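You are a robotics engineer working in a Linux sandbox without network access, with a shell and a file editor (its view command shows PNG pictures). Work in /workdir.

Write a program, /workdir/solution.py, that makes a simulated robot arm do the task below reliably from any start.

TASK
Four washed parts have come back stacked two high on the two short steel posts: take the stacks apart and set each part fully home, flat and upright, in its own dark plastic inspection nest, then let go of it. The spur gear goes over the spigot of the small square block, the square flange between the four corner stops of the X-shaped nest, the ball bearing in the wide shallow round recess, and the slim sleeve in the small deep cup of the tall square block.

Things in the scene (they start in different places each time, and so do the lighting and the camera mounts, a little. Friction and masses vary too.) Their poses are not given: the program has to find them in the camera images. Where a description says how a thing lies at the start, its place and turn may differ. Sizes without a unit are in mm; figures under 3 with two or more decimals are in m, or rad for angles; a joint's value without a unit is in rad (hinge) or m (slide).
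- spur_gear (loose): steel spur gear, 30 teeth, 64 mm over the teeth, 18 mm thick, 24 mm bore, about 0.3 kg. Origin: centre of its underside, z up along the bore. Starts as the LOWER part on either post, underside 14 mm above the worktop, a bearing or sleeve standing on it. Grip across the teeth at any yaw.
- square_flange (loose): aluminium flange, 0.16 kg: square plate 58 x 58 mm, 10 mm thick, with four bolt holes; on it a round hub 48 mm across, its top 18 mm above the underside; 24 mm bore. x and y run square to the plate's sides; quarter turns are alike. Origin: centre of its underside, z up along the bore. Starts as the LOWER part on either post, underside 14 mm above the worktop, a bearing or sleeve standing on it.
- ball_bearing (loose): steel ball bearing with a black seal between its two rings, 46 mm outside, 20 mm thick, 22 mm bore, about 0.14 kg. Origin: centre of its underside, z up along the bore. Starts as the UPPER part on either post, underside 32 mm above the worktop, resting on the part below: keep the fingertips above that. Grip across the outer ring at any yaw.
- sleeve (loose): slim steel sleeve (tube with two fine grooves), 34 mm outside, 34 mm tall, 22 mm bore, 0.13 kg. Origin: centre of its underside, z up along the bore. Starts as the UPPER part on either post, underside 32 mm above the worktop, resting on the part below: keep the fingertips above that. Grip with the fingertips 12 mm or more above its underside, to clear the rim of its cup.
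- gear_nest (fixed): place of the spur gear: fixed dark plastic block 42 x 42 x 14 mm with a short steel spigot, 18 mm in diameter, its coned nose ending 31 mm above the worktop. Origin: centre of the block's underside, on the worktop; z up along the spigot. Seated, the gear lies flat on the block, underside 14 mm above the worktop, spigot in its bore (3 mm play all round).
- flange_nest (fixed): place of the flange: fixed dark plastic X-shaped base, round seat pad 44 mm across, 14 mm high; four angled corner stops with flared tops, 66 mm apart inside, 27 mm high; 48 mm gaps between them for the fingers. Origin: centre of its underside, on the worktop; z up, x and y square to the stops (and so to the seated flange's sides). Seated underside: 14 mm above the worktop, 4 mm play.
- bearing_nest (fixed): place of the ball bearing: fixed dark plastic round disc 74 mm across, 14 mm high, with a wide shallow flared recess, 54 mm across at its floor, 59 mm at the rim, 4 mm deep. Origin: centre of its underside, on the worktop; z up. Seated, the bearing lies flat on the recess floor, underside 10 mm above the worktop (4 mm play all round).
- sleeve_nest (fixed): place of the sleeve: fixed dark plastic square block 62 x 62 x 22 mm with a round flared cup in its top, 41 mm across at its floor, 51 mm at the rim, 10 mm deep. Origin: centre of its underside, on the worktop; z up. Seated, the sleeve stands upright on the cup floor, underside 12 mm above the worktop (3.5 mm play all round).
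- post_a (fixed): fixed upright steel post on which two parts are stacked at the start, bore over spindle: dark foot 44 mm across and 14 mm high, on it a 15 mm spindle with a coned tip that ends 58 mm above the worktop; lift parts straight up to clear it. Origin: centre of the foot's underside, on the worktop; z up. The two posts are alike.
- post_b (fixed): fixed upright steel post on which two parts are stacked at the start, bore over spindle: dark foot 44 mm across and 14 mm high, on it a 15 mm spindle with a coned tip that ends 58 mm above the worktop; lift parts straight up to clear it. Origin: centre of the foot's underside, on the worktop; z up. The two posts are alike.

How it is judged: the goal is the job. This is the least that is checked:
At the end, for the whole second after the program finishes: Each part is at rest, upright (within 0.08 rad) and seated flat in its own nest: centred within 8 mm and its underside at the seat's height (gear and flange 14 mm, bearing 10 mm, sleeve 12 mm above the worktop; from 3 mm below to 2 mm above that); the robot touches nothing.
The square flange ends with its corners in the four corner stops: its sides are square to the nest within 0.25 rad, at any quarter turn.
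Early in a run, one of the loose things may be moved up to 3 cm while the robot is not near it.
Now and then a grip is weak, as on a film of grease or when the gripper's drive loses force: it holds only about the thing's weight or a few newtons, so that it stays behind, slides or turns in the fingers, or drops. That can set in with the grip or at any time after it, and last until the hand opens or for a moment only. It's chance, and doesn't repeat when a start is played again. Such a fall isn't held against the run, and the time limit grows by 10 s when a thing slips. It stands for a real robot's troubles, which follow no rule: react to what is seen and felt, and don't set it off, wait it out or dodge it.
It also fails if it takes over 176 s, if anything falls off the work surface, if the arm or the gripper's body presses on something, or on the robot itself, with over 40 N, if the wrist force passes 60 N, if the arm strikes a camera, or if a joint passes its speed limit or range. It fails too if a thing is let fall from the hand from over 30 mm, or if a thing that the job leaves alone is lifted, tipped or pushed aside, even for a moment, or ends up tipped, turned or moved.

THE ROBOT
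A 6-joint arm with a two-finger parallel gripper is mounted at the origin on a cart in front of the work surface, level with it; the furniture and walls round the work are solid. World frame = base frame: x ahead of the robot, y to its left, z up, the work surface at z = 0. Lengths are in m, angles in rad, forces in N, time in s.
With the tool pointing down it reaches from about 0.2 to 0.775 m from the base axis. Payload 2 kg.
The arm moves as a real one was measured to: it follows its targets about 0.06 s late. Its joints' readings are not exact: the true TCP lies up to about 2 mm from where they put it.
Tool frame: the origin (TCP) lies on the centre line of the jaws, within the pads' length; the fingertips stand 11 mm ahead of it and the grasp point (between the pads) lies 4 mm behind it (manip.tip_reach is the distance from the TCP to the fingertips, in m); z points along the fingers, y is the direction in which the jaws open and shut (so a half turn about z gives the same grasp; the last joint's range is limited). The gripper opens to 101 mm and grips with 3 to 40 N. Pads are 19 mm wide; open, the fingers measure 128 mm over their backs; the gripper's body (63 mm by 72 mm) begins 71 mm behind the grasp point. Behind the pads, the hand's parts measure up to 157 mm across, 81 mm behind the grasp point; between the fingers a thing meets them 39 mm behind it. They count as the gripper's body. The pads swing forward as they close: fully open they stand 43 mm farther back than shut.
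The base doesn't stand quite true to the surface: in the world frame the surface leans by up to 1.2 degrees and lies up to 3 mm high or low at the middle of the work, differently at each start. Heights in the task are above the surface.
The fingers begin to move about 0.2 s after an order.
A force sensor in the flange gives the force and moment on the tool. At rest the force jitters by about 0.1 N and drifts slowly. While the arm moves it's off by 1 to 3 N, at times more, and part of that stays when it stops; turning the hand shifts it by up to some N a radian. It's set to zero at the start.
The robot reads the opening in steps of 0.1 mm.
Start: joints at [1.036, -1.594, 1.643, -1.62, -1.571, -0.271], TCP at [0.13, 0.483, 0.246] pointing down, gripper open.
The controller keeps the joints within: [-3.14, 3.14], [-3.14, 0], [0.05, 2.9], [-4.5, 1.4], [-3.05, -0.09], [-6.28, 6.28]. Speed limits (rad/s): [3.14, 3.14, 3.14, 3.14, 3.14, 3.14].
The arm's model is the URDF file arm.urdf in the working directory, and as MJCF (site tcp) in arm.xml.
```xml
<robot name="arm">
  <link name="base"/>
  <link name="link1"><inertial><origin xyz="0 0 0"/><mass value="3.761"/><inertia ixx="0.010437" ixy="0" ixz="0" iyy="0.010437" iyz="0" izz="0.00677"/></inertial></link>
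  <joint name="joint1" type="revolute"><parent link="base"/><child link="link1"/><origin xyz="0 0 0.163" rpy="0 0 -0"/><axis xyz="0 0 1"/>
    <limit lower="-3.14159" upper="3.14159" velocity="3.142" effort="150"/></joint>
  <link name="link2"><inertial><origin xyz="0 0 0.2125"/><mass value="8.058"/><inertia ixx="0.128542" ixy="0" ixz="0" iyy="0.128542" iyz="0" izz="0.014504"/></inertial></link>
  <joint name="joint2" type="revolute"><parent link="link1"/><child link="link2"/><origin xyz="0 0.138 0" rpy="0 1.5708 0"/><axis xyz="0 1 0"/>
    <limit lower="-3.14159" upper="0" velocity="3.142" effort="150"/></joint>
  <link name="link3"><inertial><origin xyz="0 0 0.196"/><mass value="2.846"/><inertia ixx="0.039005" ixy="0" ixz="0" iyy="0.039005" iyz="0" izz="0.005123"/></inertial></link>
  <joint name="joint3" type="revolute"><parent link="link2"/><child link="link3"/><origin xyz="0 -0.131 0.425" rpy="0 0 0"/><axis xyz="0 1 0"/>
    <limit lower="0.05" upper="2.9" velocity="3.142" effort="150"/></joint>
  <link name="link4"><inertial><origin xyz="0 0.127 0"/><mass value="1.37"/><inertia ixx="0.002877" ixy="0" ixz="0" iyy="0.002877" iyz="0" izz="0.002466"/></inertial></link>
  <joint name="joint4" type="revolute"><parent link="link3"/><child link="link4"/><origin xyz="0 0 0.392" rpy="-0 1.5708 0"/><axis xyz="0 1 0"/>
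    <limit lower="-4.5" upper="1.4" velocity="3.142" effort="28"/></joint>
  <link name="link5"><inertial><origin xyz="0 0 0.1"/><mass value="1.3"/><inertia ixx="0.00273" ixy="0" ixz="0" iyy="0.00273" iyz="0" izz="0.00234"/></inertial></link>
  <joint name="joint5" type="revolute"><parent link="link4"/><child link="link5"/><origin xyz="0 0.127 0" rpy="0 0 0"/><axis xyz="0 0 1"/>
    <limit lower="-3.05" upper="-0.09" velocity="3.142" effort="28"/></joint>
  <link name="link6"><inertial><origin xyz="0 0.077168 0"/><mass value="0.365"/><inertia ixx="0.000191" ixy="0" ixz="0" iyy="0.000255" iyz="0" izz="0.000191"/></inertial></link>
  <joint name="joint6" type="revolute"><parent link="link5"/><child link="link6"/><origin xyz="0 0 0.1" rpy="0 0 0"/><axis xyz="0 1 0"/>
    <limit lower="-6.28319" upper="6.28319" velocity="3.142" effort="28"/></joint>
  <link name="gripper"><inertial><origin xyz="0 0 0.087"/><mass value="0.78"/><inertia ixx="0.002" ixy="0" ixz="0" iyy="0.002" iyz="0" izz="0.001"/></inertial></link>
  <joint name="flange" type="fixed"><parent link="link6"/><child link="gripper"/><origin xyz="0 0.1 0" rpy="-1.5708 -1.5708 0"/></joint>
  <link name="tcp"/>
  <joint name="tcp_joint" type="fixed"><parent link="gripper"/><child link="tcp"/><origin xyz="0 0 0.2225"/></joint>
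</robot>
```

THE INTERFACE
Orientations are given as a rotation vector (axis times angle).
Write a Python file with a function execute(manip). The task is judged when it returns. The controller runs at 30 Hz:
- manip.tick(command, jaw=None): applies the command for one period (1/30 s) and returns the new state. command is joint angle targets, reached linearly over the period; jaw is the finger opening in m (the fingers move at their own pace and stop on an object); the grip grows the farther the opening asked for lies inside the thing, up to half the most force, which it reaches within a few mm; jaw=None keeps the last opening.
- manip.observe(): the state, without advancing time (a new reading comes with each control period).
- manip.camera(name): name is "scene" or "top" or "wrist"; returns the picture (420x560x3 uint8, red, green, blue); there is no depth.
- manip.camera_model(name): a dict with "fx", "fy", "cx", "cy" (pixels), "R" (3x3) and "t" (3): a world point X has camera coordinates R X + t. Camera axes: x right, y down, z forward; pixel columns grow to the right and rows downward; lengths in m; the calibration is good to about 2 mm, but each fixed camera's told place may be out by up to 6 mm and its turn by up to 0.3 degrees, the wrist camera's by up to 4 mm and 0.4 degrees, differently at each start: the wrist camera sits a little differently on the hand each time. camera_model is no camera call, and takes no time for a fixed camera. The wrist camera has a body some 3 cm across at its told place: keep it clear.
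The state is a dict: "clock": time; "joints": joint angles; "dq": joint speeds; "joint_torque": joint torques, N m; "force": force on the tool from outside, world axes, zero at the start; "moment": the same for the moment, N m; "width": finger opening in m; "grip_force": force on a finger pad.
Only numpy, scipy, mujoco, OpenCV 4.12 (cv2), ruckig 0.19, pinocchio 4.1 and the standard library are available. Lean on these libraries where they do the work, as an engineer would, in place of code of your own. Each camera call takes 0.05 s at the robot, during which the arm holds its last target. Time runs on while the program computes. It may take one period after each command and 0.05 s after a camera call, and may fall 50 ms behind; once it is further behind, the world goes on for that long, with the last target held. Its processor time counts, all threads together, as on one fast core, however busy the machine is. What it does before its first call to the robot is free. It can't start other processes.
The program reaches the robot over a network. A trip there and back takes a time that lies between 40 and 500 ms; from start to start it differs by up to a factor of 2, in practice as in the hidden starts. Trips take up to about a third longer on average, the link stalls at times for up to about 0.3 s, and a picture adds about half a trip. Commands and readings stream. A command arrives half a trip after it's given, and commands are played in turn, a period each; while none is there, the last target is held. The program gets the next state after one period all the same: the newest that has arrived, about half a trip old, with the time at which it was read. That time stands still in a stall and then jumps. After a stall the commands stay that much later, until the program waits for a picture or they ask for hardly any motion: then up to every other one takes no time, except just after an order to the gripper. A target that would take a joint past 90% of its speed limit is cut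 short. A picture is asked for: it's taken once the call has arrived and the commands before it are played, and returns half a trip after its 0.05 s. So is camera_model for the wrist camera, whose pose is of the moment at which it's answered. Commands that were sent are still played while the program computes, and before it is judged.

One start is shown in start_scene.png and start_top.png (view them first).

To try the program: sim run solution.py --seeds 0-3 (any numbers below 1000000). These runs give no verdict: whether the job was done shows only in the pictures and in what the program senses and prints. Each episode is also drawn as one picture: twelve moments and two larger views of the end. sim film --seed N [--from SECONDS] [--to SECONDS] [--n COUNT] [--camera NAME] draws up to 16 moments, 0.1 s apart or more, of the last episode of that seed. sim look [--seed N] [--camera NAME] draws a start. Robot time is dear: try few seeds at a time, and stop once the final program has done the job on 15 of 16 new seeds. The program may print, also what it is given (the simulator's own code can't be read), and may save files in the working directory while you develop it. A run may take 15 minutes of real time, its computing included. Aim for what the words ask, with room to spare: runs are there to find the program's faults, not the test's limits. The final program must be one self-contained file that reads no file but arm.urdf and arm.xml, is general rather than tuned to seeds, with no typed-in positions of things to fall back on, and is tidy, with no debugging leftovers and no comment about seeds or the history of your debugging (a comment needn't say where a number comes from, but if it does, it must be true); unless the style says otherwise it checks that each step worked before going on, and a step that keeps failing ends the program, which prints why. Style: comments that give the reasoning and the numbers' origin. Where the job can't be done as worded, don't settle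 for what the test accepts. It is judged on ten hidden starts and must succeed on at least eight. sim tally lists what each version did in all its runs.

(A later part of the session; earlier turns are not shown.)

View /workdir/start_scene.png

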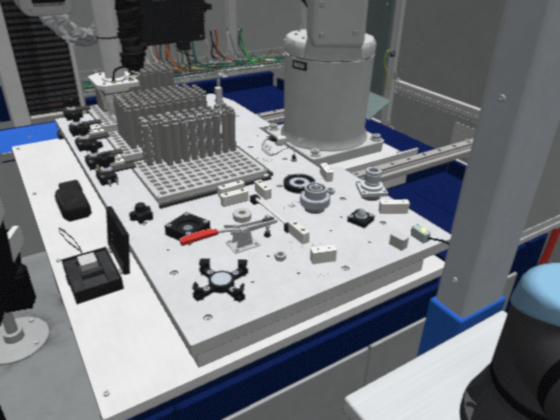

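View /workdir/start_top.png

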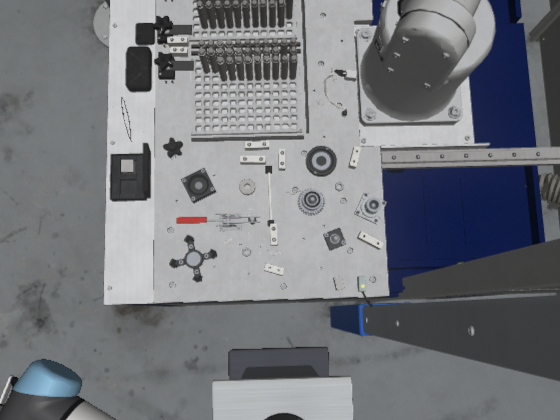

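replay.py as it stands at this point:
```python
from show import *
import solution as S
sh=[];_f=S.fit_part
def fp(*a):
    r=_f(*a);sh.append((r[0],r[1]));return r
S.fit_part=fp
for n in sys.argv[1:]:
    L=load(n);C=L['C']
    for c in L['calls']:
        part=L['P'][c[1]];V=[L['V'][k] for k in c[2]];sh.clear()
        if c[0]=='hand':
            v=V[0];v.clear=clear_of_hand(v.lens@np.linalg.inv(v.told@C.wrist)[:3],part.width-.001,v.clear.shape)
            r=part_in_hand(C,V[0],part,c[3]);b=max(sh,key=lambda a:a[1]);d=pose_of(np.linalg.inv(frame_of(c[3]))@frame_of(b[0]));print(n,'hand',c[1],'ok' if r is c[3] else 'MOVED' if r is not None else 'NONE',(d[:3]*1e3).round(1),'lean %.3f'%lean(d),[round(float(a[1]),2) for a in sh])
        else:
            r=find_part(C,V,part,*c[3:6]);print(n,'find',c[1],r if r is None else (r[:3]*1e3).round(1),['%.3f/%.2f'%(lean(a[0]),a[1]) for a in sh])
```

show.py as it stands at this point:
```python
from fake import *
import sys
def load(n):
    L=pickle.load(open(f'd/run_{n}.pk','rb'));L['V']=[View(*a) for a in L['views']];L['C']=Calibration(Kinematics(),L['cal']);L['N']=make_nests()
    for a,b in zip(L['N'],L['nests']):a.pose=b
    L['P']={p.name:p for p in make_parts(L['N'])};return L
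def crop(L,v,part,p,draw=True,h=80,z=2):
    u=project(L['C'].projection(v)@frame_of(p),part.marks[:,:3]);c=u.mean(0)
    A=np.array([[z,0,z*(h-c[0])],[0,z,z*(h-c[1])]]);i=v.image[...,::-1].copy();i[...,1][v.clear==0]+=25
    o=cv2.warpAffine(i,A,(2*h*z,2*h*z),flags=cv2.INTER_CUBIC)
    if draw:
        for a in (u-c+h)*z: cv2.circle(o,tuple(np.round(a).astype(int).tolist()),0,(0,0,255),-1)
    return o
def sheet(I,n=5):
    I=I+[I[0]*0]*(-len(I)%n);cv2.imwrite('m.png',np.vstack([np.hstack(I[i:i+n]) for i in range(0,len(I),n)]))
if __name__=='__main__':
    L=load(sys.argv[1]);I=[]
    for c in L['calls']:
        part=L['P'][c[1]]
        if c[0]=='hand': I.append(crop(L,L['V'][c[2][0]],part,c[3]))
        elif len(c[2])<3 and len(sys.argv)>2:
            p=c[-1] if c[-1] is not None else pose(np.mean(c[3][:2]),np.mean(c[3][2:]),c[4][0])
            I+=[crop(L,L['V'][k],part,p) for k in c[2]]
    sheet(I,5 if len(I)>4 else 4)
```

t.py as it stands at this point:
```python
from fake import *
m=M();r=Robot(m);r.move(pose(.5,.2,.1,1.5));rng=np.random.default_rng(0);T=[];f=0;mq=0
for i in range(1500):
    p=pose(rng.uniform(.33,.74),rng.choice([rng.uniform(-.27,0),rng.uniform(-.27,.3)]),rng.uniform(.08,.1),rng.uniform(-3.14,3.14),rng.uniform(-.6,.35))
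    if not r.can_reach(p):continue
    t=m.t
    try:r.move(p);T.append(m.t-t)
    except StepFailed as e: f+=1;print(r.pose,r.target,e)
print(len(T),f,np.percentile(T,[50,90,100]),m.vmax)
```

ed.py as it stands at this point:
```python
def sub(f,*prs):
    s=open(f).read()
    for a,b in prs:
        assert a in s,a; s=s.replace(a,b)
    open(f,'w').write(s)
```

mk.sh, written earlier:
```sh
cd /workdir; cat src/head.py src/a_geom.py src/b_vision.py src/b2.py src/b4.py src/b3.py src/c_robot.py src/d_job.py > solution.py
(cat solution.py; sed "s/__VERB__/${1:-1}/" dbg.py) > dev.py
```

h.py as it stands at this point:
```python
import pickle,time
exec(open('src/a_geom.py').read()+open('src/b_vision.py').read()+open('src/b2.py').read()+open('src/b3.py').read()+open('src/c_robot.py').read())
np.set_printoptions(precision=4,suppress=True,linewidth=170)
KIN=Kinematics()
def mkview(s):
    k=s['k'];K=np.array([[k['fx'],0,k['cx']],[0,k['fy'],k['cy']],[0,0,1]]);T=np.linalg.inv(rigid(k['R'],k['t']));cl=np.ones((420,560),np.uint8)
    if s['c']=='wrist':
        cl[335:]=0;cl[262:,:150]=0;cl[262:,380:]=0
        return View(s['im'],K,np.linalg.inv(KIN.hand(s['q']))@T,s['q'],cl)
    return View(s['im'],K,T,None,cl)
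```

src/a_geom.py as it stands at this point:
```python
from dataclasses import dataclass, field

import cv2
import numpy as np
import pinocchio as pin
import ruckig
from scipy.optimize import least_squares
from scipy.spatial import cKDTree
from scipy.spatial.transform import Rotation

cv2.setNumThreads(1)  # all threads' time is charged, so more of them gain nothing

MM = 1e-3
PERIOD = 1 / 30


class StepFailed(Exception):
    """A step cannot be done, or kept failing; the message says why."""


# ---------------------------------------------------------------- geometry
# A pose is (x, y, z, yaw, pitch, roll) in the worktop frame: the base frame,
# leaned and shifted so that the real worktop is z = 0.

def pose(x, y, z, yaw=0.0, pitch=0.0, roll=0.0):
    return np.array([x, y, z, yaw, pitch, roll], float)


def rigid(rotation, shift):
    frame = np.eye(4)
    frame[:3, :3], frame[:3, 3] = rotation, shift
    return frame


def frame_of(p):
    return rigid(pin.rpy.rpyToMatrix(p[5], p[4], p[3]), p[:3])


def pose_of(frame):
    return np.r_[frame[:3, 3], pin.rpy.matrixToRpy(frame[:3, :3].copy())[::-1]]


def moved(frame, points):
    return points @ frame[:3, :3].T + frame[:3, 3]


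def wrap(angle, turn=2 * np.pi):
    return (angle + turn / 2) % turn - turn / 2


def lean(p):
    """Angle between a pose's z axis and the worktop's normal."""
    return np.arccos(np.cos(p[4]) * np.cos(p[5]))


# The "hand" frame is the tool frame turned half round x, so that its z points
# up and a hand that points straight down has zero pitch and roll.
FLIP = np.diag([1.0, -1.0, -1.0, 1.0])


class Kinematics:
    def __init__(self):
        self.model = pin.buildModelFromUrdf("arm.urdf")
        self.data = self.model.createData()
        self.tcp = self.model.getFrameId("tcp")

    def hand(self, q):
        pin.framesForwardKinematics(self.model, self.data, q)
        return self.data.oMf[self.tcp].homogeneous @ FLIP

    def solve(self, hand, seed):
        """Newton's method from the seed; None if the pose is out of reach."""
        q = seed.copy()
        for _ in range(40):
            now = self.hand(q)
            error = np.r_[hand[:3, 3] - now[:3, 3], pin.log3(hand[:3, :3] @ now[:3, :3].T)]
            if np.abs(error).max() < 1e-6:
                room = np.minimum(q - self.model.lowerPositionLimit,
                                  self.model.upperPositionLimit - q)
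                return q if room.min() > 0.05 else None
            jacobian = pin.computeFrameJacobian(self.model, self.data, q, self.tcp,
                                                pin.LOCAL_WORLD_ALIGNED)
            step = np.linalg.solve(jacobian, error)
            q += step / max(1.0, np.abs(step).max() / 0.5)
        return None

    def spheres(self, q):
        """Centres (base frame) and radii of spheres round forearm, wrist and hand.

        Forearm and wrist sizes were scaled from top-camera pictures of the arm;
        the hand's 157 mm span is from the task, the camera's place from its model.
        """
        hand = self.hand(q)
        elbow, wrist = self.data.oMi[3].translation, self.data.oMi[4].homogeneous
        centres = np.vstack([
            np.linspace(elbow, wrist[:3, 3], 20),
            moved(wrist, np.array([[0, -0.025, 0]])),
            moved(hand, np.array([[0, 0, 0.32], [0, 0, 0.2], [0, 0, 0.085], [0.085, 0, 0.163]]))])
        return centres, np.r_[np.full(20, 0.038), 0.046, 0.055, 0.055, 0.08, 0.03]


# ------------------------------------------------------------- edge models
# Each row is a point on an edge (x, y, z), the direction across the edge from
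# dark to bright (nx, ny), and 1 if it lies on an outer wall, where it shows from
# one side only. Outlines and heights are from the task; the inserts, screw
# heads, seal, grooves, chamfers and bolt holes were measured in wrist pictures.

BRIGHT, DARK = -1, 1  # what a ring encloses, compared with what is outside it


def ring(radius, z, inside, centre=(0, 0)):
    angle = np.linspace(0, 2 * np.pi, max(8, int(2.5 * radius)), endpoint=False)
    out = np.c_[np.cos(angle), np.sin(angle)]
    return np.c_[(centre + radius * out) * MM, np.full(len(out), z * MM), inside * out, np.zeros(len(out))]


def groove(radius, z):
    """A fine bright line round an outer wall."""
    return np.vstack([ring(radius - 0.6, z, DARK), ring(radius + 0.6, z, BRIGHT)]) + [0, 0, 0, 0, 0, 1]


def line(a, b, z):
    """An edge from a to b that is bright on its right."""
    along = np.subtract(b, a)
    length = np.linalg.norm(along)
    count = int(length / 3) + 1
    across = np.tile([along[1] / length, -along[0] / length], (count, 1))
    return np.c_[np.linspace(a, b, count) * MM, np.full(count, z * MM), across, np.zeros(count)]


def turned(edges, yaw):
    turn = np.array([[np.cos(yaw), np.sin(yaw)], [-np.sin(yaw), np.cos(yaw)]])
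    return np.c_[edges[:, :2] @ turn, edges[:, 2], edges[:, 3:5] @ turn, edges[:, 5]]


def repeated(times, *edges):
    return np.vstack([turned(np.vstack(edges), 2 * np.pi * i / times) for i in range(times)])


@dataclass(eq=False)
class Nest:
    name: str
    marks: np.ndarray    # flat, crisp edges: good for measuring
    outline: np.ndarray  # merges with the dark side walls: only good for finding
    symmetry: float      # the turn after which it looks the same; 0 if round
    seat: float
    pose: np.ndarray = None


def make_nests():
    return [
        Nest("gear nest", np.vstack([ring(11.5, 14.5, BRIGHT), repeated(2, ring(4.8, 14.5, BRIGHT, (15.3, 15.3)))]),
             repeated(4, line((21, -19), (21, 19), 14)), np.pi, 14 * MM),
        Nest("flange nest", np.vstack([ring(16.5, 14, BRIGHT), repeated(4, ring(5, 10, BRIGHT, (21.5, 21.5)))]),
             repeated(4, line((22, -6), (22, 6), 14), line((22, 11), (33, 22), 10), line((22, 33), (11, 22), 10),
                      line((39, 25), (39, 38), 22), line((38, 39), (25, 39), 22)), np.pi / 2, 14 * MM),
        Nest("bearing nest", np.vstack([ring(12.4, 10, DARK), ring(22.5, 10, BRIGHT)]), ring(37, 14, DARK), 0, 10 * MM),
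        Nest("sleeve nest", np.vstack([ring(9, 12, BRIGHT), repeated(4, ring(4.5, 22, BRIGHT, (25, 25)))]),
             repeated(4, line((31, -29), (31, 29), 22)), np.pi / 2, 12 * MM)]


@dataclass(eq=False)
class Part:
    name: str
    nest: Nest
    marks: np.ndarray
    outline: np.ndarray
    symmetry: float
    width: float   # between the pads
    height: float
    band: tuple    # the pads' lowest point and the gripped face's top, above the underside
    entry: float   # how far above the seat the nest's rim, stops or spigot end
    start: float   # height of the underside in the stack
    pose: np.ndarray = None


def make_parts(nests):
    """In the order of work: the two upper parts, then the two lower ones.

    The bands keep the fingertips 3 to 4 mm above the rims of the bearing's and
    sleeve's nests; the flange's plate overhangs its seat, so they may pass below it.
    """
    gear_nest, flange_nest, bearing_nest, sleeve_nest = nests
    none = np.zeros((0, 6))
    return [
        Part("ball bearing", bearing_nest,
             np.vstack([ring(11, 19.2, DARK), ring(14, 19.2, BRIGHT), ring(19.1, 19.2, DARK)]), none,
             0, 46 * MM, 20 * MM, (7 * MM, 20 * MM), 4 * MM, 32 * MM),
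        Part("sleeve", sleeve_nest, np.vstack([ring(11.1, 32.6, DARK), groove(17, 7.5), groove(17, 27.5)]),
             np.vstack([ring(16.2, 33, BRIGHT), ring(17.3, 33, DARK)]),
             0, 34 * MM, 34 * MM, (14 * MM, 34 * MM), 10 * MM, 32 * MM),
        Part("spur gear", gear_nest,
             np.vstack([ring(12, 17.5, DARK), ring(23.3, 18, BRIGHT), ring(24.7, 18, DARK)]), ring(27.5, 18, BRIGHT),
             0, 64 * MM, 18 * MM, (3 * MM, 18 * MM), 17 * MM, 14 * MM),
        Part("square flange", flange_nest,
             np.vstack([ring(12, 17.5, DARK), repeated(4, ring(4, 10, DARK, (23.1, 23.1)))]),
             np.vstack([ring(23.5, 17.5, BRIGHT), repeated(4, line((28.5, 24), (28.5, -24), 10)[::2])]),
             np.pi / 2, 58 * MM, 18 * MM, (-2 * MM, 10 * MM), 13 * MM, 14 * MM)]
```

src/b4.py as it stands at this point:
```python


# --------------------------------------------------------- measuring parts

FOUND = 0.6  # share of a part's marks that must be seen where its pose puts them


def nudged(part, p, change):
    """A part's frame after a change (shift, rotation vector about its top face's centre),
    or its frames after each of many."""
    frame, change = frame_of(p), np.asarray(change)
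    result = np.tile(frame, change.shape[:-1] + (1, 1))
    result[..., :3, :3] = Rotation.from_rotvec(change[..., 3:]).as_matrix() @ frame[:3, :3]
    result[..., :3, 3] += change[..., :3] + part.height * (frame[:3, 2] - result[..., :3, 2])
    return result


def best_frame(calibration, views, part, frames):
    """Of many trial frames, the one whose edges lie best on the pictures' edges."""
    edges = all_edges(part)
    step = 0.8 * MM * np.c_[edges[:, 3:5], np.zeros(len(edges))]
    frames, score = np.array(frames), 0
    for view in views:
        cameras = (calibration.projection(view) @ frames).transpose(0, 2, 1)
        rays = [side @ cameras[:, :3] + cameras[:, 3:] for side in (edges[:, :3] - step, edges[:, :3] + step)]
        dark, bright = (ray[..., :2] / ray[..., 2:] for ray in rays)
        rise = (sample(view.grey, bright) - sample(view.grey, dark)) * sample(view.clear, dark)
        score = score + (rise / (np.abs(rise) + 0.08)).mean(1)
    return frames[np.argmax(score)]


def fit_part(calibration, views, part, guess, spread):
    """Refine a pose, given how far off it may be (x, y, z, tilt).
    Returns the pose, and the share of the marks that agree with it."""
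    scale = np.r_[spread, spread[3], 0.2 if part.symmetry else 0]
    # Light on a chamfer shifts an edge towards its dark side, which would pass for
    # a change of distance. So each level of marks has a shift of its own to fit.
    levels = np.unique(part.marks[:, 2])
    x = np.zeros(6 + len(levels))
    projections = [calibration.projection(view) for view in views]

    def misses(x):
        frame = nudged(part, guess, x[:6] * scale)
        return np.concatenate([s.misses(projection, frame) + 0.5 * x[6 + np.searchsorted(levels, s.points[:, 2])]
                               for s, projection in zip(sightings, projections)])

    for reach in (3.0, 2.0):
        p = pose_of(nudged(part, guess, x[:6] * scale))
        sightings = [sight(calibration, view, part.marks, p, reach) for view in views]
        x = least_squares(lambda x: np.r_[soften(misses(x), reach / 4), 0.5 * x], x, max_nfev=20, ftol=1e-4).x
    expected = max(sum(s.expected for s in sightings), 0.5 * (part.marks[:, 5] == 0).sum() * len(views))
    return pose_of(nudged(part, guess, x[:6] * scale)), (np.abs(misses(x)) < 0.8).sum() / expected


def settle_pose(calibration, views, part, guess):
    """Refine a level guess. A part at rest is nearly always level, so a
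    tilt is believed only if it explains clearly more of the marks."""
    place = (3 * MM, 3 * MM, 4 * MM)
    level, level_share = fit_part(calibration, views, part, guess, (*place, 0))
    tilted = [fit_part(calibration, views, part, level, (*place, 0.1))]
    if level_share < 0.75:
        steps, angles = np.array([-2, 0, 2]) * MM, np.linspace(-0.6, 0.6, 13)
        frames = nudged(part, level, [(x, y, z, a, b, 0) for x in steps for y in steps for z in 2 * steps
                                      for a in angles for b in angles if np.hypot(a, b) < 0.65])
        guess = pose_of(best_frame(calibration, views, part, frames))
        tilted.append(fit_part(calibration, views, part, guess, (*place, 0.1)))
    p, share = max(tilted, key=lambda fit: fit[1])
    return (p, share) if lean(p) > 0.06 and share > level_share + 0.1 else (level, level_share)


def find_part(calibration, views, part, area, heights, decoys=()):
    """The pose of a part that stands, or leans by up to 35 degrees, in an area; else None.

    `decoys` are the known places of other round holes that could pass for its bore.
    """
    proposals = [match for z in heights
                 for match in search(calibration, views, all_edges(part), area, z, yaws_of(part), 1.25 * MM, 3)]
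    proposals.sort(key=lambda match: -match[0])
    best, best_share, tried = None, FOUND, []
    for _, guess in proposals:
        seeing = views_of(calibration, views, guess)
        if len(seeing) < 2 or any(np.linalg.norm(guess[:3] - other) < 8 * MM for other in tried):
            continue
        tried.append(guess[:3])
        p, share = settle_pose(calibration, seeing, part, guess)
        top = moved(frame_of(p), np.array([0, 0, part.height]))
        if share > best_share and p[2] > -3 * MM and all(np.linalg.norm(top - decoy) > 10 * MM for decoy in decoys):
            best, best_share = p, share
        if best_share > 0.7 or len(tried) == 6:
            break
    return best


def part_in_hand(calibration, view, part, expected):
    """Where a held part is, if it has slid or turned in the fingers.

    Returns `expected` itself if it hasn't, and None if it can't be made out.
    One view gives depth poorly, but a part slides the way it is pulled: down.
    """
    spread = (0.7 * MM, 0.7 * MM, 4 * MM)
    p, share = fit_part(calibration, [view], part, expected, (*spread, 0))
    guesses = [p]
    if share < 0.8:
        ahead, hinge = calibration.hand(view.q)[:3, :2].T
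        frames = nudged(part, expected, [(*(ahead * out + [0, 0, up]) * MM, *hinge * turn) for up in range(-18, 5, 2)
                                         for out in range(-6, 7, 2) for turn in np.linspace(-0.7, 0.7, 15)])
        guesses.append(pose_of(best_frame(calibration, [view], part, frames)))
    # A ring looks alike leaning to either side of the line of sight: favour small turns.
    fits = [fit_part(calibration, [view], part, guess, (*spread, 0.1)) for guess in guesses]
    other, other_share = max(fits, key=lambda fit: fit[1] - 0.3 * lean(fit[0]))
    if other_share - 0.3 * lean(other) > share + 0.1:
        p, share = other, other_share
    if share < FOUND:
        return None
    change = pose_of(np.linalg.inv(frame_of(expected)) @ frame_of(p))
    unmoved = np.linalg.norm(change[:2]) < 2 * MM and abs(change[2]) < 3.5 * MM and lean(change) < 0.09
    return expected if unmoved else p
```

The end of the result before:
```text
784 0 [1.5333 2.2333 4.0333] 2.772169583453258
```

```bash
cd /workdir; sed -i 's/# 1.8 rad\/s/# 1.7 rad\/s/; s/angle \/ 1.8/angle \/ 1.7/' src/c_robot.py; sed -i 's/sp>.0035/sp>.0045/; s/sp<.0035/sp<.0045/' dbg.py; cat > inj.py <<'E'
_carry=Job.carry
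def carry(s,part):
    todo=s.__dict__.setdefault('todo',dict(SC));how=todo.pop(part.name,None)
    if not how: return _carry(s,part)
    r=s.robot;site=s.site(part,part.pose,False);pitch=-.6 if how=='lying' else 0
    pick=site.best_approach(grip_frame(part,pitch),SPREAD_TO_PICK,r.pose[3]) or s.plan(part)[0]
    if not s.pick_up(part,pick): s.let_go(part,pick);todo[part.name]=how;return pick.part
    G=np.linalg.inv(frame_of(pick.part))@frame_of(pick.hand)
    pts=np.vstack([s.clutter[abs(s.clutter[:,2]-.012)<.001][:,:2]]+[p[:2]+ring(40,0,1)[:,:2] for p in s.posts]+[p[:2] for p in s.posts]+[p.pose[:2] for p in s.parts])
    if how=='edge':
        n=s.nests[2 if part.name=='ball bearing' else 0];pts=pts[apart(pts,n.pose)>.045]
        c=n.pose[:2]+ring(41 if n is s.nests[2] else 27 if part.name=='sleeve' else 0.1,0,1)[:,:2]
        if part.name in('spur gear','square flange'): n=s.nests[1];c=n.pose[:2]+ring(16,0,1)[:,:2]
    else: c=np.mgrid[.40:.65:.005,-.05:.22:.005].reshape(2,-1).T
    xy=c[cKDTree(pts).query(c)[0].argmax()]
    for yaw in pick.hand[3]+np.arange(12)*.52:
        g=pose_of(frame_of(pose(*xy,.02 if how!='edge' else .029 if part.start<.02 else .016,yaw,1.15 if how=='lying' else 0))@G)
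        if r.can_reach(g) and r.can_reach(raised(g,.06)):break
    r.move(raised(g,.06),.3);r.move(raised(g,.02),.05);r.feel(g,.01);r.held_width=None;r.set_jaw(part.width+.02);r.move(raised(g,.07),.1);print('INJECT',how,xy)
    s.dropped.append(pose(*xy,0));return pose(xy[0]+.03,xy[1]-.02,0)
Job.carry=carry
E
sh mk.sh 1; (cat dev.py; echo "SC={'ball bearing':'edge','sleeve':'lying'}"; cat inj.py) > devA.py; (cat dev.py; echo "SC={'spur gear':'edge','square flange':'free'}"; cat inj.py) > devB.py; sim run devA.py --seeds 4; sim run devB.py --seeds 3
```

```text
seed 4: stopped at 76.67 s: the force at the wrist passed 60 N (76.67 s, 3.92 s of it while the program computed)
  peaks (forces smoothed over 0.04 s; joint_speed as a share of its limit): {'wrist_N': 62.4, 'joint_speed': 0.55}
  printed:
    26.7 cal [-3.2 15.7  2.1  2.8  0.5  5.8  1.   1.4 -2.7  2.1  1.8 -4.5  1.9 -2.1 -3.8  3.   0.9 -2.2  1.4 -1.6] [array([ 0.5664, -0.0723, -0.0299]), array([ 0.4473, -0.1223,  1.4131]), array([0.6368, 0.1636, 0.0705]), array([ 0.6952, -0.087 ,  1.1298])]
    26.7  find ball bearing [ 0.4277  0.2289  0.0316  0.     -0.      0.    ]
    26.7  find sleeve [ 0.5983 -0.1473  0.032   0.     -0.      0.    ]
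    33.0  find ball bearing [ 0.4276  0.2289  0.0317  0.     -0.      0.    ]
    44.7 INJECT edge [0.6033 0.1873]
    47.0  find ball bearing None
    47.0  find ball bearing [ 0.6035  0.1877  0.0085  0.0328 -0.3601 -0.1795]
    49.7  find ball bearing [ 0.6035  0.1876  0.0091  0.0606 -0.3591 -0.1878]
    49.7  plan ball bearing [ 0.598  0.19   0.023 -2.554  0.219] c0.0   [ 0.637  0.164  0.025 -2.548  0.   ] c0.0  
    61.4  felt [-1.2567 -0.2405  6.3117] 3.3 0.004
    65.1  find ball bearing [ 0.6368  0.1633  0.01    0.     -0.      0.    ]
    65.1 ball bearing: seated, 0.3 mm off centre
    68.2  find sleeve [ 0.5983 -0.1474  0.0323  0.     -0.      0.    ]
    76.6 d/run_33881.pk
seed 4 drawn, picture: /workdir/pics/film_25_4.png
1 run
seed 3: stopped at 176.01 s: out of time (176.01 s, 7.08 s of it while the program computed)
  peaks (forces smoothed over 0.04 s; joint_speed as a share of its limit): {'wrist_N': 14.18, 'joint_speed': 0.59}
  printed:
    25.5 cal [  6.3 -19.   -2.5   2.3   3.2   2.9   0.4  -0.6   1.3  -0.   -2.4   2.6  -0.8   0.1   1.4   0.5   1.9  -2.9   1.4   0.5] [array([ 0.5451, -0.1585,  0.0183]), array([0.6144, 0.1892, 0.5469]), array([ 0.5604, -0.054 , -0.0262]), array([0.4336, 0.2169, 1.3464])]
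    25.5  find ball bearing [ 0.4183 -0.0729  0.032   0.     -0.      0.    ]
    25.5  find sleeve [ 0.6829 -0.0981  0.032   0.     -0.      0.    ]
    32.2  find ball bearing [ 0.4181 -0.0729  0.0321  0.     -0.      0.    ]
    32.2  plan ball bearing [ 0.418 -0.073  0.044 -1.571 -0.087] c1.5   [ 0.56  -0.054  0.022 -1.597 -0.087] c0.0  
    43.2  felt [-2.2437  1.2108  6.4231] 2.3 0.004
    46.7  find ball bearing [ 0.5604 -0.0543  0.0103  0.     -0.      0.    ]
    46.7 ball bearing: seated, 0.3 mm off centre
    49.3  find sleeve [ 0.6828 -0.0981  0.0323  0.     -0.      0.    ]
    49.3  plan sleeve [ 0.683 -0.098  0.053 -1.571  0.   ] c0.1   [ 0.434  0.217  0.033 -1.533  0.   ] c0.0  
    60.9  felt [-2.6414 -0.2986  7.4958] 2.2 0.004
    64.5  find sleeve [ 0.4337  0.217   0.0115  0.     -0.      0.    ]
    64.5 sleeve: seated, 0.1 mm off centre
    67.8  find spur gear [ 0.418  -0.073   0.0137  0.     -0.      0.    ]
    67.8  plan spur gear [ 0.417 -0.074  0.017 -2.356 -0.175] c0.2   [ 0.544 -0.16   0.017 -2.338 -0.175] c0.0  
    83.7 INJECT edge [0.6169 0.205 ]
    86.0  find spur gear None
    86.0  find spur gear [ 0.6175  0.2063  0.02   -0.0123 -0.0724  0.2271]
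    89.0  find spur gear [ 0.6176  0.2061  0.0199 -0.011  -0.0766  0.2117]
    89.0  plan spur gear [ 0.618  0.204  0.023 -0.814 -0.077] c44.6 T25  [ 0.544 -0.16   0.017 -2.076 -0.175] c0.4  
    108.0  felt [-0.3078  1.1932  6.2166] 2.9 0.004
    112.0  find spur gear [ 0.5448 -0.1582  0.0138  0.     -0.      0.    ]
    112.0 spur gear: seated, 0.4 mm off centre
    114.5  find square flange [ 0.6828 -0.098   0.0139  0.1221 -0.      0.    ]
    121.0  inhand [ 0.0021  0.0002 -0.0038  0.0044  0.0458 -0.0042]
    121.0 square flange: the grip weakened or slipped
    131.5  find square flange [ 0.683  -0.0981  0.0138  0.1209 -0.      0.    ]
    137.8  inhand [ 0.002   0.0003 -0.0038  0.0053  0.0425 -0.0083]
    137.8 square flange: the grip weakened or slipped
    145.4  felt [-0.154  -0.0035  6.0875] 0.2 0.01
    149.0  find square flange [ 0.6829 -0.0982  0.0138  0.1226 -0.      0.    ]
    161.8 INJECT free [0.4  0.12]
    164.3  find square flange None
    164.3  find square flange [ 0.4002  0.1199 -0.0006  0.1194 -0.      0.    ]
    167.7  find square flange [ 0.4002  0.1199 -0.0005  0.1205 -0.      0.    ]
    167.7  plan square flange [ 0.4    0.12   0.004 -3.021  0.   ] c5.9   [ 0.614  0.189  0.018 -2.595  0.   ] c0.1  
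    175.9 d/run_29558.pk
seed 3 drawn, picture: /workdir/pics/film_26_3.png
1 run
```

```bash
cd /workdir; python3 replay.py 29558 29265 | grep flange; cat > t.py <<'E'
from show import *
import glob
D=[]
for f in glob.glob('d/run_*.pk'):
    n=f[6:-3];L=load(n);C=L['C'];part=L['P']['square flange']
    for c in L['calls']:
        if c[1]!=part.name or c[-1] is None or c[0]!='hand':continue
        v=L['V'][c[2][0]];s=sight(C,v,part.marks,c[3],3);m=s.misses(C.projection(v),frame_of(c[3]));o=[]
        for sel in (s.points[:,2]>.015,(s.points[:,2]<.015)&(s.points[:,0]>0),(s.points[:,2]<.015)&(s.points[:,0]<0)):
            o.append(np.linalg.lstsq(np.c_[s.across[sel],np.ones(sel.sum())],m[sel],rcond=None)[0].round(1))
        print(n,c[-1] is c[3],*o,m[s.points[:,2]>.015].round(1) if c[-1] is not c[3] else '')
S=np.array(load(33881)['st'])
for s in S[S[:,0]>73][::4]:print(s[:6],load.__name__ and pose_of(C.hand(s[6:12])))
E
python3 t.py; sim film --seed 4 --from 75.5 --to 76.67 --n 4 --camera scene
```

```text
29558 find square flange [682.8 -98.   13.9] ['0.000/0.87', '0.013/0.86']
29558 hand square flange MOVED [-2.1  0.  -3.8] lean 0.048 [0.66, 0.79, 0.8]
29558 find square flange [683.  -98.1  13.8] ['0.000/0.89', '0.015/0.89']
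29558 hand square flange MOVED [-2.2 -0.  -4. ] lean 0.048 [0.66, 0.8, 0.82]
29558 find square flange [682.9 -98.2  13.8] ['0.000/0.89', '0.012/0.90']
29558 hand square flange MOVED [-2.2 -0.  -4. ] lean 0.047 [0.62, 0.75, 0.8]
29558 find square flange None ['0.000/0.19', '0.059/0.21', '0.119/0.25', '0.000/0.11', '0.022/0.12', '0.343/0.12', '0.000/0.09', '0.050/0.09', '0.504/0.11']
29558 find square flange [400.2 119.9  -0.6] ['0.000/0.78', '0.054/0.89']
29558 find square flange [400.2 119.9  -0.5] ['0.000/0.81', '0.053/0.88']
29558 hand square flange ok [-1.4  0.5 -2.6] lean 0.050 [0.65, 0.82, 0.77]
29265 find square flange [619.2 211.9  14.1] ['0.000/0.90', '0.013/0.91']
29265 hand square flange MOVED [-2.3 -0.1 -4.1] lean 0.044 [0.67, 0.77, 0.85]
29265 find square flange [619.1 211.9  13.9] ['0.000/0.91', '0.017/0.91']
29265 hand square flange ok [-1.7 -0.1 -3.4] lean 0.032 [0.7, 0.78, 0.78]
29265 hand square flange ok [-2.4  0.  -3.8] lean 0.046 [0.73, 0.75, 0.82]
29265 find square flange [548.  -67.2  13.6] ['0.000/0.86', '0.042/0.91']
29558 False [-0.2  2.  -0.4] [-0.4 -0.1  0.1] [-0.3  0.6 -0.7] [-2.6 -2.5 -2.2 -2.5 -0.2  0.   0.1  0.7  0.6  0.9  1.   1.1  1.2  1.5  1.2  1.4  1.1  1.   0.8  0.7  0.2  0.3 -0.2 -0.6 -2.5 -2.7 -2.9 -2.6]
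29558 False [-0.2  2.  -0.4] [0.4 0.1 0.4] [-0.3  0.6 -0.6] [-2.6 -2.7 -2.2 -2.4 -0.2  0.   0.1  0.7  0.6  1.   1.1  1.1  1.2  1.5  1.7  1.4  1.1  1.   0.8  0.7  0.3  0.3 -0.2 -0.6 -2.5 -2.7 -2.8]
29558 True [-0.2  1.9 -0.4] [-0.9 -0.   0.3] [-0.4  0.4 -0.6] 
29558 True [-0.1  1.7 -0.4] [0.3 0.3 0.3] [ 0.7  0.2 -0.2] 
32184 True [-0.2  1.5 -0.3] [-0.1  0.2 -1.1] [0. 0. 0.] 
32184 True [ 0.   1.3 -0.4] [ 0.2  0.1 -1.1] [0. 0. 0.] 
29265 False [-0.3  1.8 -0.3] [0.  0.2 0.3] [ 0.8 -0.4  0.1] [-2.4 -2.1 -2.1 -1.8 -1.9 -0.2  0.1  0.5  0.6  0.9  0.9  1.1  1.   1.1  1.3  1.   1.3  1.   0.8  0.6  0.5  0.3  0.4 -0.2 -0.5 -2.3 -2.1 -2.1 -2.4 -2.1]
29265 True [-0.3  1.6 -0.4] [-0.7 -0.   0.3] [ 1.1 -0.2 -0.1] 
29265 True [-0.6  1.4 -0.4] [-0.9 -0.3  0.3] [ 0.7 -0.4 -0. ] 
29818 True [0.2 1.4 0.3] [0.2 0.5 1.5] [-1.2 -3.   0. ] 
29818 True [0.2 1.7 0.1] [0.  0.4 1.4] [0.9 0.6 0.6] 
29358 True [-0.4  0.7  0.4] [-0.4  0.1  1.5] [-0.4  0.5  1.4] 
29358 True [-0.2  0.9  0.4] [-0.3  0.4  1.5] [-0.4  0.9  1.7] 
29672 False [-0.5  0.7  0.4] [-0.4  0.2  1.5] [0. 0. 0.] [-0.2  0.1  0.3  0.4  0.5  0.6  0.5  0.9  1.   1.1  1.   1.1  1.3  1.3  1.4  1.   1.2  0.9  0.9  0.4  0.3  0.3 -0.2 -0.3 -0.4 -0.5 -0.3 -0.4 -0.5 -0.4]
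29672 False [-0.6  0.6  0.5] [-0.6  0.2  1.5] [0. 0. 0.] [-0.1  0.1  0.3  0.5  0.5  0.8  0.9  0.9  1.   1.1  1.   1.1  1.3  1.2  1.4  1.   1.2  0.9  0.7  0.5  0.2  0.3 -0.2 -0.4 -0.4 -0.7 -0.4 -0.4 -0.5 -0.1]
29672 False [-0.6  0.7  0.5] [-0.6  0.3  1.5] [0. 0. 0.] [-0.2 -0.   0.3  0.4  0.5  0.8  0.9  1.   1.1  1.1  1.5  1.5  1.3  1.5  1.4  1.2  1.3  0.9  1.   0.5  0.4  0.2 -0.1 -0.3 -0.4 -0.6 -0.3 -0.4 -0.5 -0.3]
29672 False [-0.6  0.7  0.5] [-0.7  0.3  1.5] [0. 0. 0.] [-0.3 -0.   0.2  0.4  0.5  0.8  0.9  1.   1.1  1.1  1.2  1.4  1.4  1.2  1.4  1.2  1.3  1.   0.9  0.5  0.4  0.3 -0.2 -0.3 -0.4 -0.6 -0.3 -0.4 -0.5 -0.4]
34344 True [-0.5  0.8 -0. ] [-0.5 -0.  -1.1] [-0.5  0.4 -0.7] 
34344 True [-0.7  1.3 -0.2] [-0.5 -0.1 -0.9] [-0.5  0.4 -0.6] 
27771 True [-0.5  1.1 -0. ] [-0.2  0.1  1.5] [-0.4  0.4  0.9] 
27771 True [-0.6  0.9  0. ] [-0.3  0.1  1.5] [-0.7  0.  -0.1] 
31249 True [ 0.   1.2 -0.1] [-0.2  0.5  1.1] [0. 0. 0.] 
31249 False [-0.5  1.1  0.1] [-0.3  0.3  1.5] [0. 0. 0.] [-2.  -0.  -0.1  0.9 -0.5  0.4  0.5  0.5  0.9  0.9  1.   1.1  1.2  1.1  1.3  1.1  0.7  0.9  0.6  0.4  0.4 -0.  -0.1 -1.2 -1.2 -0.7  0.1 -2.  -1.8]
28250 True [-0.7  0.9 -0.1] [-0.5  0.1 -1. ] [-0.3 -0.2 -1. ] 
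28250 True [-0.6  1.1 -0.1] [-0.3  0.4 -1. ] [-0.5  0.2 -0.8] 
28965 True [-0.4 -0.6 -0.6] [-0.2  0.5 -1. ] [ 0.1  0.4 -1.1] 
28965 True [-0.9  2.1 -0.4] [-0.3  0.9 -1. ] [-0.1  1.1 -0.8] 
[73.0167  0.0336 18.4582  7.204   0.7372 -2.845 ] [ 0.5994 -0.1474  0.0922 -2.6151 -0.6225 -0.0049]
[73.15    0.0336 18.4579  6.5141  2.0059 -3.0352] [ 0.5996 -0.1473  0.0987 -2.615  -0.6226 -0.0049]
[73.2917  0.0336 18.4583  5.5862  1.9182 -3.5402] [ 0.5997 -0.1472  0.1056 -2.6151 -0.6225 -0.0049]
[73.425   0.0336 18.4604  6.8151  1.9896 -2.3226] [ 0.5998 -0.1472  0.1081 -2.6152 -0.6223 -0.0046]
[73.8417  0.0336 18.4574  6.6664  1.3073 -2.8734] [ 0.5998 -0.1472  0.108  -2.615  -0.6226 -0.0049]
[73.975   0.0336 18.4575  6.7709  1.9198 -2.8339] [ 0.5998 -0.1472  0.1079 -2.6149 -0.6225 -0.005 ]
[74.1083  0.0336 18.4591  7.5178 -0.0645 -2.8371] [ 0.599  -0.1434  0.1074 -2.6152 -0.609  -0.005 ]
[74.2417  0.0336 18.4571  6.6789  0.2811 -1.6168] [ 0.5943 -0.1231  0.1061 -2.6159 -0.5393 -0.005 ]
[74.3833  0.0336 18.4569  6.8132  1.6554 -1.7788] [ 0.5863 -0.0888  0.1049 -2.6163 -0.4228 -0.0044]
[74.5167  0.0336 18.4977  7.1478  0.1924 -2.0498] [ 0.5788 -0.057   0.1037 -2.6167 -0.3142 -0.004 ]
[74.65    0.0336 18.5007  6.0464  1.549  -1.7597] [ 0.5715 -0.0251  0.1019 -2.6174 -0.2044 -0.0038]
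[74.7833  0.0336 18.4995  5.9013  0.4809 -0.6475] [ 0.5638  0.0078  0.1003 -2.6178 -0.0918 -0.0037]
[74.8     0.0336 18.4995  5.2661  1.4156 -0.0149] [ 0.5628  0.0119  0.1001 -2.6179 -0.0778 -0.0037]
[75.05    0.0336 18.5217  6.2098  1.3928 -1.3027] [ 0.5536  0.0498  0.0983 -2.6178  0.0507 -0.0038]
[75.1667  0.0336 18.5376  7.6835 -2.7695 -0.177 ] [ 0.5537  0.054   0.0981 -2.619   0.0688 -0.0029]
[75.3167  0.0336 18.5354  5.53    0.8664 -1.4806] [ 0.5448  0.09    0.096  -2.6193  0.1895 -0.0039]
[75.4417  0.0336 18.5374  5.7517  0.1041 -1.3825] [ 0.5376  0.1209  0.0945 -2.6195  0.2952 -0.0038]
[75.5667  0.0336 18.5396  4.1618  0.2034  0.4172] [ 0.5305  0.1517  0.093  -2.62    0.4006 -0.0039]
[75.7083  0.0336 18.5399  3.4836  0.5256 -1.011 ] [ 0.5234  0.18    0.0913 -2.6204  0.496  -0.0049]
[75.85    0.0336 18.5408  4.88    1.3602 -0.2748] [ 0.5213  0.1887  0.0908 -2.6204  0.5257 -0.0051]
[75.9833  0.0336 18.5458  4.9242  0.9003  0.6732] [ 0.5217  0.1888  0.0893 -2.6204  0.5275 -0.0044]
[76.1     0.0336 18.5443  5.1382  0.8377 -0.4772] [ 0.5215  0.1887  0.0837 -2.6206  0.5273 -0.0045]
[76.25    0.0336 18.5432  4.5949  0.3904 -0.5304] [ 0.5213  0.1886  0.0762 -2.6207  0.5271 -0.0046]
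[76.375   0.0336 19.3963  9.1161  0.1186 14.227 ] [ 0.5222  0.1886  0.0711 -2.6196  0.5304 -0.0028]
[76.5167  0.0336 20.9972 16.042   0.5951 39.0699] [ 0.5251  0.1888  0.068  -2.6161  0.5402  0.003 ]
picture: /workdir/pics/part_2_4.png
```

```bash
cd /workdir; python3 - <<'E'
from ed import sub
sub('src/a_geom.py',("ring(12, 17.5, DARK), repeated","ring(12, 17, DARK), repeated"),("ring(12, 17.5, DARK), ring(23.3","ring(12, 17, DARK), ring(23.3"),("dataclass, field","dataclass, field, replace"))
sub('src/b4.py',('''    spread = (0.7 * MM, 0.7 * MM, 4 * MM)
''','''    # Past the near half of the bore's rim, the camera sees whatever lies below the hand.
    eye = moved(np.linalg.inv(frame_of(expected)), calibration.camera(view)[:3, 3])
    in_bore = np.linalg.norm(part.marks[:, :2], axis=1) < 13 * MM
    near = part.marks[:, :2] @ eye[:2] > 4 * MM * np.linalg.norm(eye[:2])
    part = replace(part, marks=part.marks[~(in_bore & near)])
    spread = (0.7 * MM, 0.7 * MM, 4 * MM)
'''),('''    return expected if unmoved else p''','''    before, after = (project(calibration.projection(view) @ frame_of(at), part.marks[:, :3]) for at in (expected, p))
    return expected if unmoved or np.linalg.norm(after - before, axis=1).mean() < 2.5 else p  # chamfers are 2 pixels wide'''))
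sub('inj.py',("[s.clutter[abs(s.clutter[:,2]-.012)<.001][:,:2]]","[s.clutter[abs(s.clutter[:,2]-.012)<.001][:,:2],s.handle[:,:2]]"))
E
sh mk.sh 1; python3 replay.py $(ls d | grep run_ | tr -dc '0-9\n') > rp.txt; grep hand rp.txt | grep -v ' ok '; grep hand rp.txt | grep -c ' ok '; grep -e flange -e gear rp.txt | grep find | awk '{print $3,$4,$5,$6,$7,$8,$9}' | tr '\n' ';' | cut -c1-4000
cat > t.py <<'E'
# pretend the part was expected elsewhere: does the check recover the true pose?
from show import *
for n in (29358,27771,28250,29818):
  L=load(n);C=L['C']
  for c in [c for c in L['calls'] if c[0]=='hand'][1::2]:
    part=L['P'][c[1]];v=L['V'][c[2][0]];v.clear=clear_of_hand(v.lens@np.linalg.inv(v.told@C.wrist)[:3],part.width-.001,v.clear.shape);T=c[3];o=[];H=C.hand(v.q)
    for dz,a in ((.006,0),(.011,0),(0,.2),(.004,-.3)):
        e=pose_of(nudged(part,T,np.r_[0,0,dz,H[:3,1]*a]));r=part_in_hand(C,v,part,e)
        if r is None or r is e:o.append('None' if r is None else 'missed')
        else: d=pose_of(np.linalg.inv(frame_of(T))@frame_of(r));o.append('%.1f/%.1f/%.2f'%(np.linalg.norm(d[:2])*1e3,d[2]*1e3,lean(d)))
    print(n,c[1],round(pose_of(H)[4],2),o)
E
echo; python3 t.py
```

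```text
32184 hand square flange NONE [1.9 0.8 0.4] lean 0.054 [0.12, 0.16, 0.15]
32184 hand square flange NONE [-1.7 -0.9  4.1] lean 0.099 [0.1, 0.1, 0.18]
34344 hand sleeve MOVED [-16.3  -0.2   6.2] lean 0.554 [0.56, 0.57, 0.94]
34344 hand sleeve MOVED [-12.7  -1.8   9.5] lean 0.486 [0.47, 0.49, 1.0]
100
spur gear [ 624.4 -199.3 14.1] ['0.000/0.88',;spur gear [ 567.6 -128.7 13.6] ['0.000/0.86',;square flange [446.6 -73.7 14. ] ['0.000/0.88',;square flange [446.5 235.8 13.2] ['0.000/0.97', '0.015/0.98'];spur gear [546. -46.2 13.5] ['0.000/0.76', '0.003/0.76'];spur gear [ 689.2 -135.1 13.7] ['0.000/0.79',;square flange [434.2 -85.6 13.6] ['0.000/0.92', '0.010/0.92'];square flange [ 579.6 -176.4 13.4] ['0.000/0.95',;spur gear [ 570.3 -200.2 13.8] ['0.000/0.62',;spur gear [543.7 -95. 13.5] ['0.000/0.62', '0.014/0.63',;square flange [462.9 -82.4 14.1] ['0.000/0.87', '0.004/0.87'];square flange [ 668. -116.4 13.7] ['0.000/0.99',;spur gear [ 636.4 -131.9 13.7] ['0.000/0.81',;spur gear [ 583. -219. 13.5] ['0.000/0.78',;square flange [619.2 211.9 14.1] ['0.000/0.90', '0.008/0.91'];square flange [619.1 211.9 14. ] ['0.000/0.91',;square flange [548. -67.2 13.6] ['0.000/0.96', '0.032/0.94'];spur gear [578.5 -56. 13.5] ['0.000/0.80', '0.009/0.81'];spur gear [424. -75.3 13.4] ['0.000/0.91', '0.018/0.91'];square flange [ 583.8 -193.4 14.2] ['0.000/0.91',;square flange [431.3 216.9 13.8] ['0.000/1.00', '0.016/1.00'];spur gear [418. -73. 13.8] ['0.000/0.86', '0.013/0.85'];spur gear None ['0.000/0.12', '0.116/0.12', '0.510/0.13', '0.000/0.11',;spur gear [617.5 206.2 20. ] ['0.000/0.59',;spur gear [617.5 206. 19.9] ['0.000/0.53', '0.222/0.92',;spur gear [ 544.8 -158.2 13.9] ['0.000/0.91',;square flange [682.9 -98.1 14. ] ['0.000/0.88',;square flange [683. -98.1 14.1] ['0.000/0.89', '0.008/0.91'];square flange [682.9 -98.2 14. ] ['0.000/0.90',;square flange None ['0.000/0.19', '0.034/0.21', '0.126/0.26', '0.000/0.11',;square flange [400.2 119.9 -0.7] ['0.000/0.91', '0.044/0.91'];square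 flange [400.3 119.9 -0.6] ['0.000/0.87', '0.043/0.92'];spur gear [576.6 -39.4 13.7] ['0.000/0.83', '0.008/0.82'];spur gear [480.4 -61.3 13.5] ['0.000/0.83', '0.015/0.82'];square flange [ 455. -188.7 14.2] ['0.000/0.91',;square flange [ 455. -188.6 14.5] ['0.000/0.92',;square flange [ 454.8 -188.3 14.5] ['0.000/0.92',;square flange [ 454.6 -188. 14.5] ['0.000/0.92',;spur gear [ 645.2 -102.2 13.9] ['0.000/0.77',;spur gear [576.9 4.1 13.7] ['0.000/0.76', '0.006/0.77'];square flange [590.8 138.5 14.7] ['0.000/0.90', '0.005/0.90'];square flange [409.9 189.8 13.6] ['0.000/0.85', '0.021/0.88'];spur gear [ 433.9 -100.4 13.1] ['0.000/0.80',;spur gear [ 684.6 -102.7 13.7] ['0.000/0.84',;square flange [605.9 195.3 14.4] ['0.000/0.89', '0.017/0.87'];square flange [ 579.3 -203.1 13.8] ['0.000/0.97',;spur gear [654.4 161.8 13.4] ['0.000/0.86', '0.010/0.86'];spur gear [ 469.5 -217.5 13.6] ['0.000/0.77',;square flange [685.4 -93.5 13.5] ['0.000/0.91', '0.006/0.91'];square flange [685.3 -93.4 13.6] ['0.000/0.90', '0.006/0.90'];square flange [685.3 -93.3 13.5] ['0.000/0.89', '0.005/0.89'];square flange [402.1 228.2 13.3] ['0.000/0.98', '0.017/0.98'];spur gear [603.7 183.1 14.2] ['0.000/0.82', '0.010/0.82'];spur gear [395.8 169.9 13.9] ['0.000/0.84', '0.019/0.83'];square flange [563.6 -71.1 14.3] ['0.000/0.91', '0.009/0.91'];square flange [ 576.4 -203.8 12.9] ['0.000/0.96',;

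29358 ball bearing -0.17 ['0.6/0.5/0.01', '0.6/0.6/0.01', 'missed', '0.6/0.5/0.01']
29358 sleeve -0.0 ['0.2/-0.1/0.00', '0.3/-0.0/0.00', '0.2/-0.1/0.00', '0.2/-0.1/0.00']
29358 spur gear -0.17 ['0.2/-0.6/0.00', '0.3/-0.6/0.00', 'missed', '0.3/-0.7/0.00']
29358 square flange -0.26 ['0.2/-0.3/0.00', '0.2/-0.3/0.00', '0.2/-0.4/0.00', '0.2/-0.3/0.00']
27771 ball bearing -0.17 ['0.6/0.8/0.01', '0.6/0.8/0.01', 'missed', '0.6/0.8/0.01']
27771 sleeve -0.26 ['0.4/0.6/0.00', '10.1/9.6/0.39', 'missed', '11.0/9.5/0.42']
27771 spur gear -0.17 ['0.2/-0.6/0.00', '0.3/-0.9/0.01', 'missed', '0.2/-0.8/0.01']
27771 square flange -0.17 ['0.6/-1.1/0.05', '0.5/-1.1/0.05', '0.6/-1.1/0.05', '0.6/-1.1/0.05']
28250 ball bearing -0.17 ['0.6/0.8/0.00', '0.6/0.8/0.00', 'missed', '0.6/0.8/0.00']
28250 sleeve 0.0 ['0.3/0.1/0.00', '0.3/-1.5/0.01', '0.3/0.1/0.00', '0.3/0.1/0.00']
28250 spur gear -0.09 ['0.2/-0.8/0.00', '0.2/-0.8/0.00', 'missed', '0.2/-0.8/0.00']
28250 square flange -0.17 ['0.3/0.2/0.00', '0.2/-0.1/0.01', 'missed', '0.2/-0.1/0.01']
29818 ball bearing -0.17 ['0.5/0.8/0.00', '0.5/0.8/0.00', 'missed', '0.5/0.8/0.00']
29818 sleeve -0.26 ['0.1/0.2/0.00', '4.4/8.1/0.19', 'missed', '0.4/-10.8/0.09']
29818 spur gear -0.0 ['0.3/-0.5/0.00', '0.2/-0.7/0.00', '0.3/-0.5/0.00', '0.3/-0.5/0.00']
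29818 square flange -0.0 ['0.1/-0.5/0.01', '0.3/-1.0/0.01', '0.3/-1.1/0.00', '0.3/-1.1/0.00']
```

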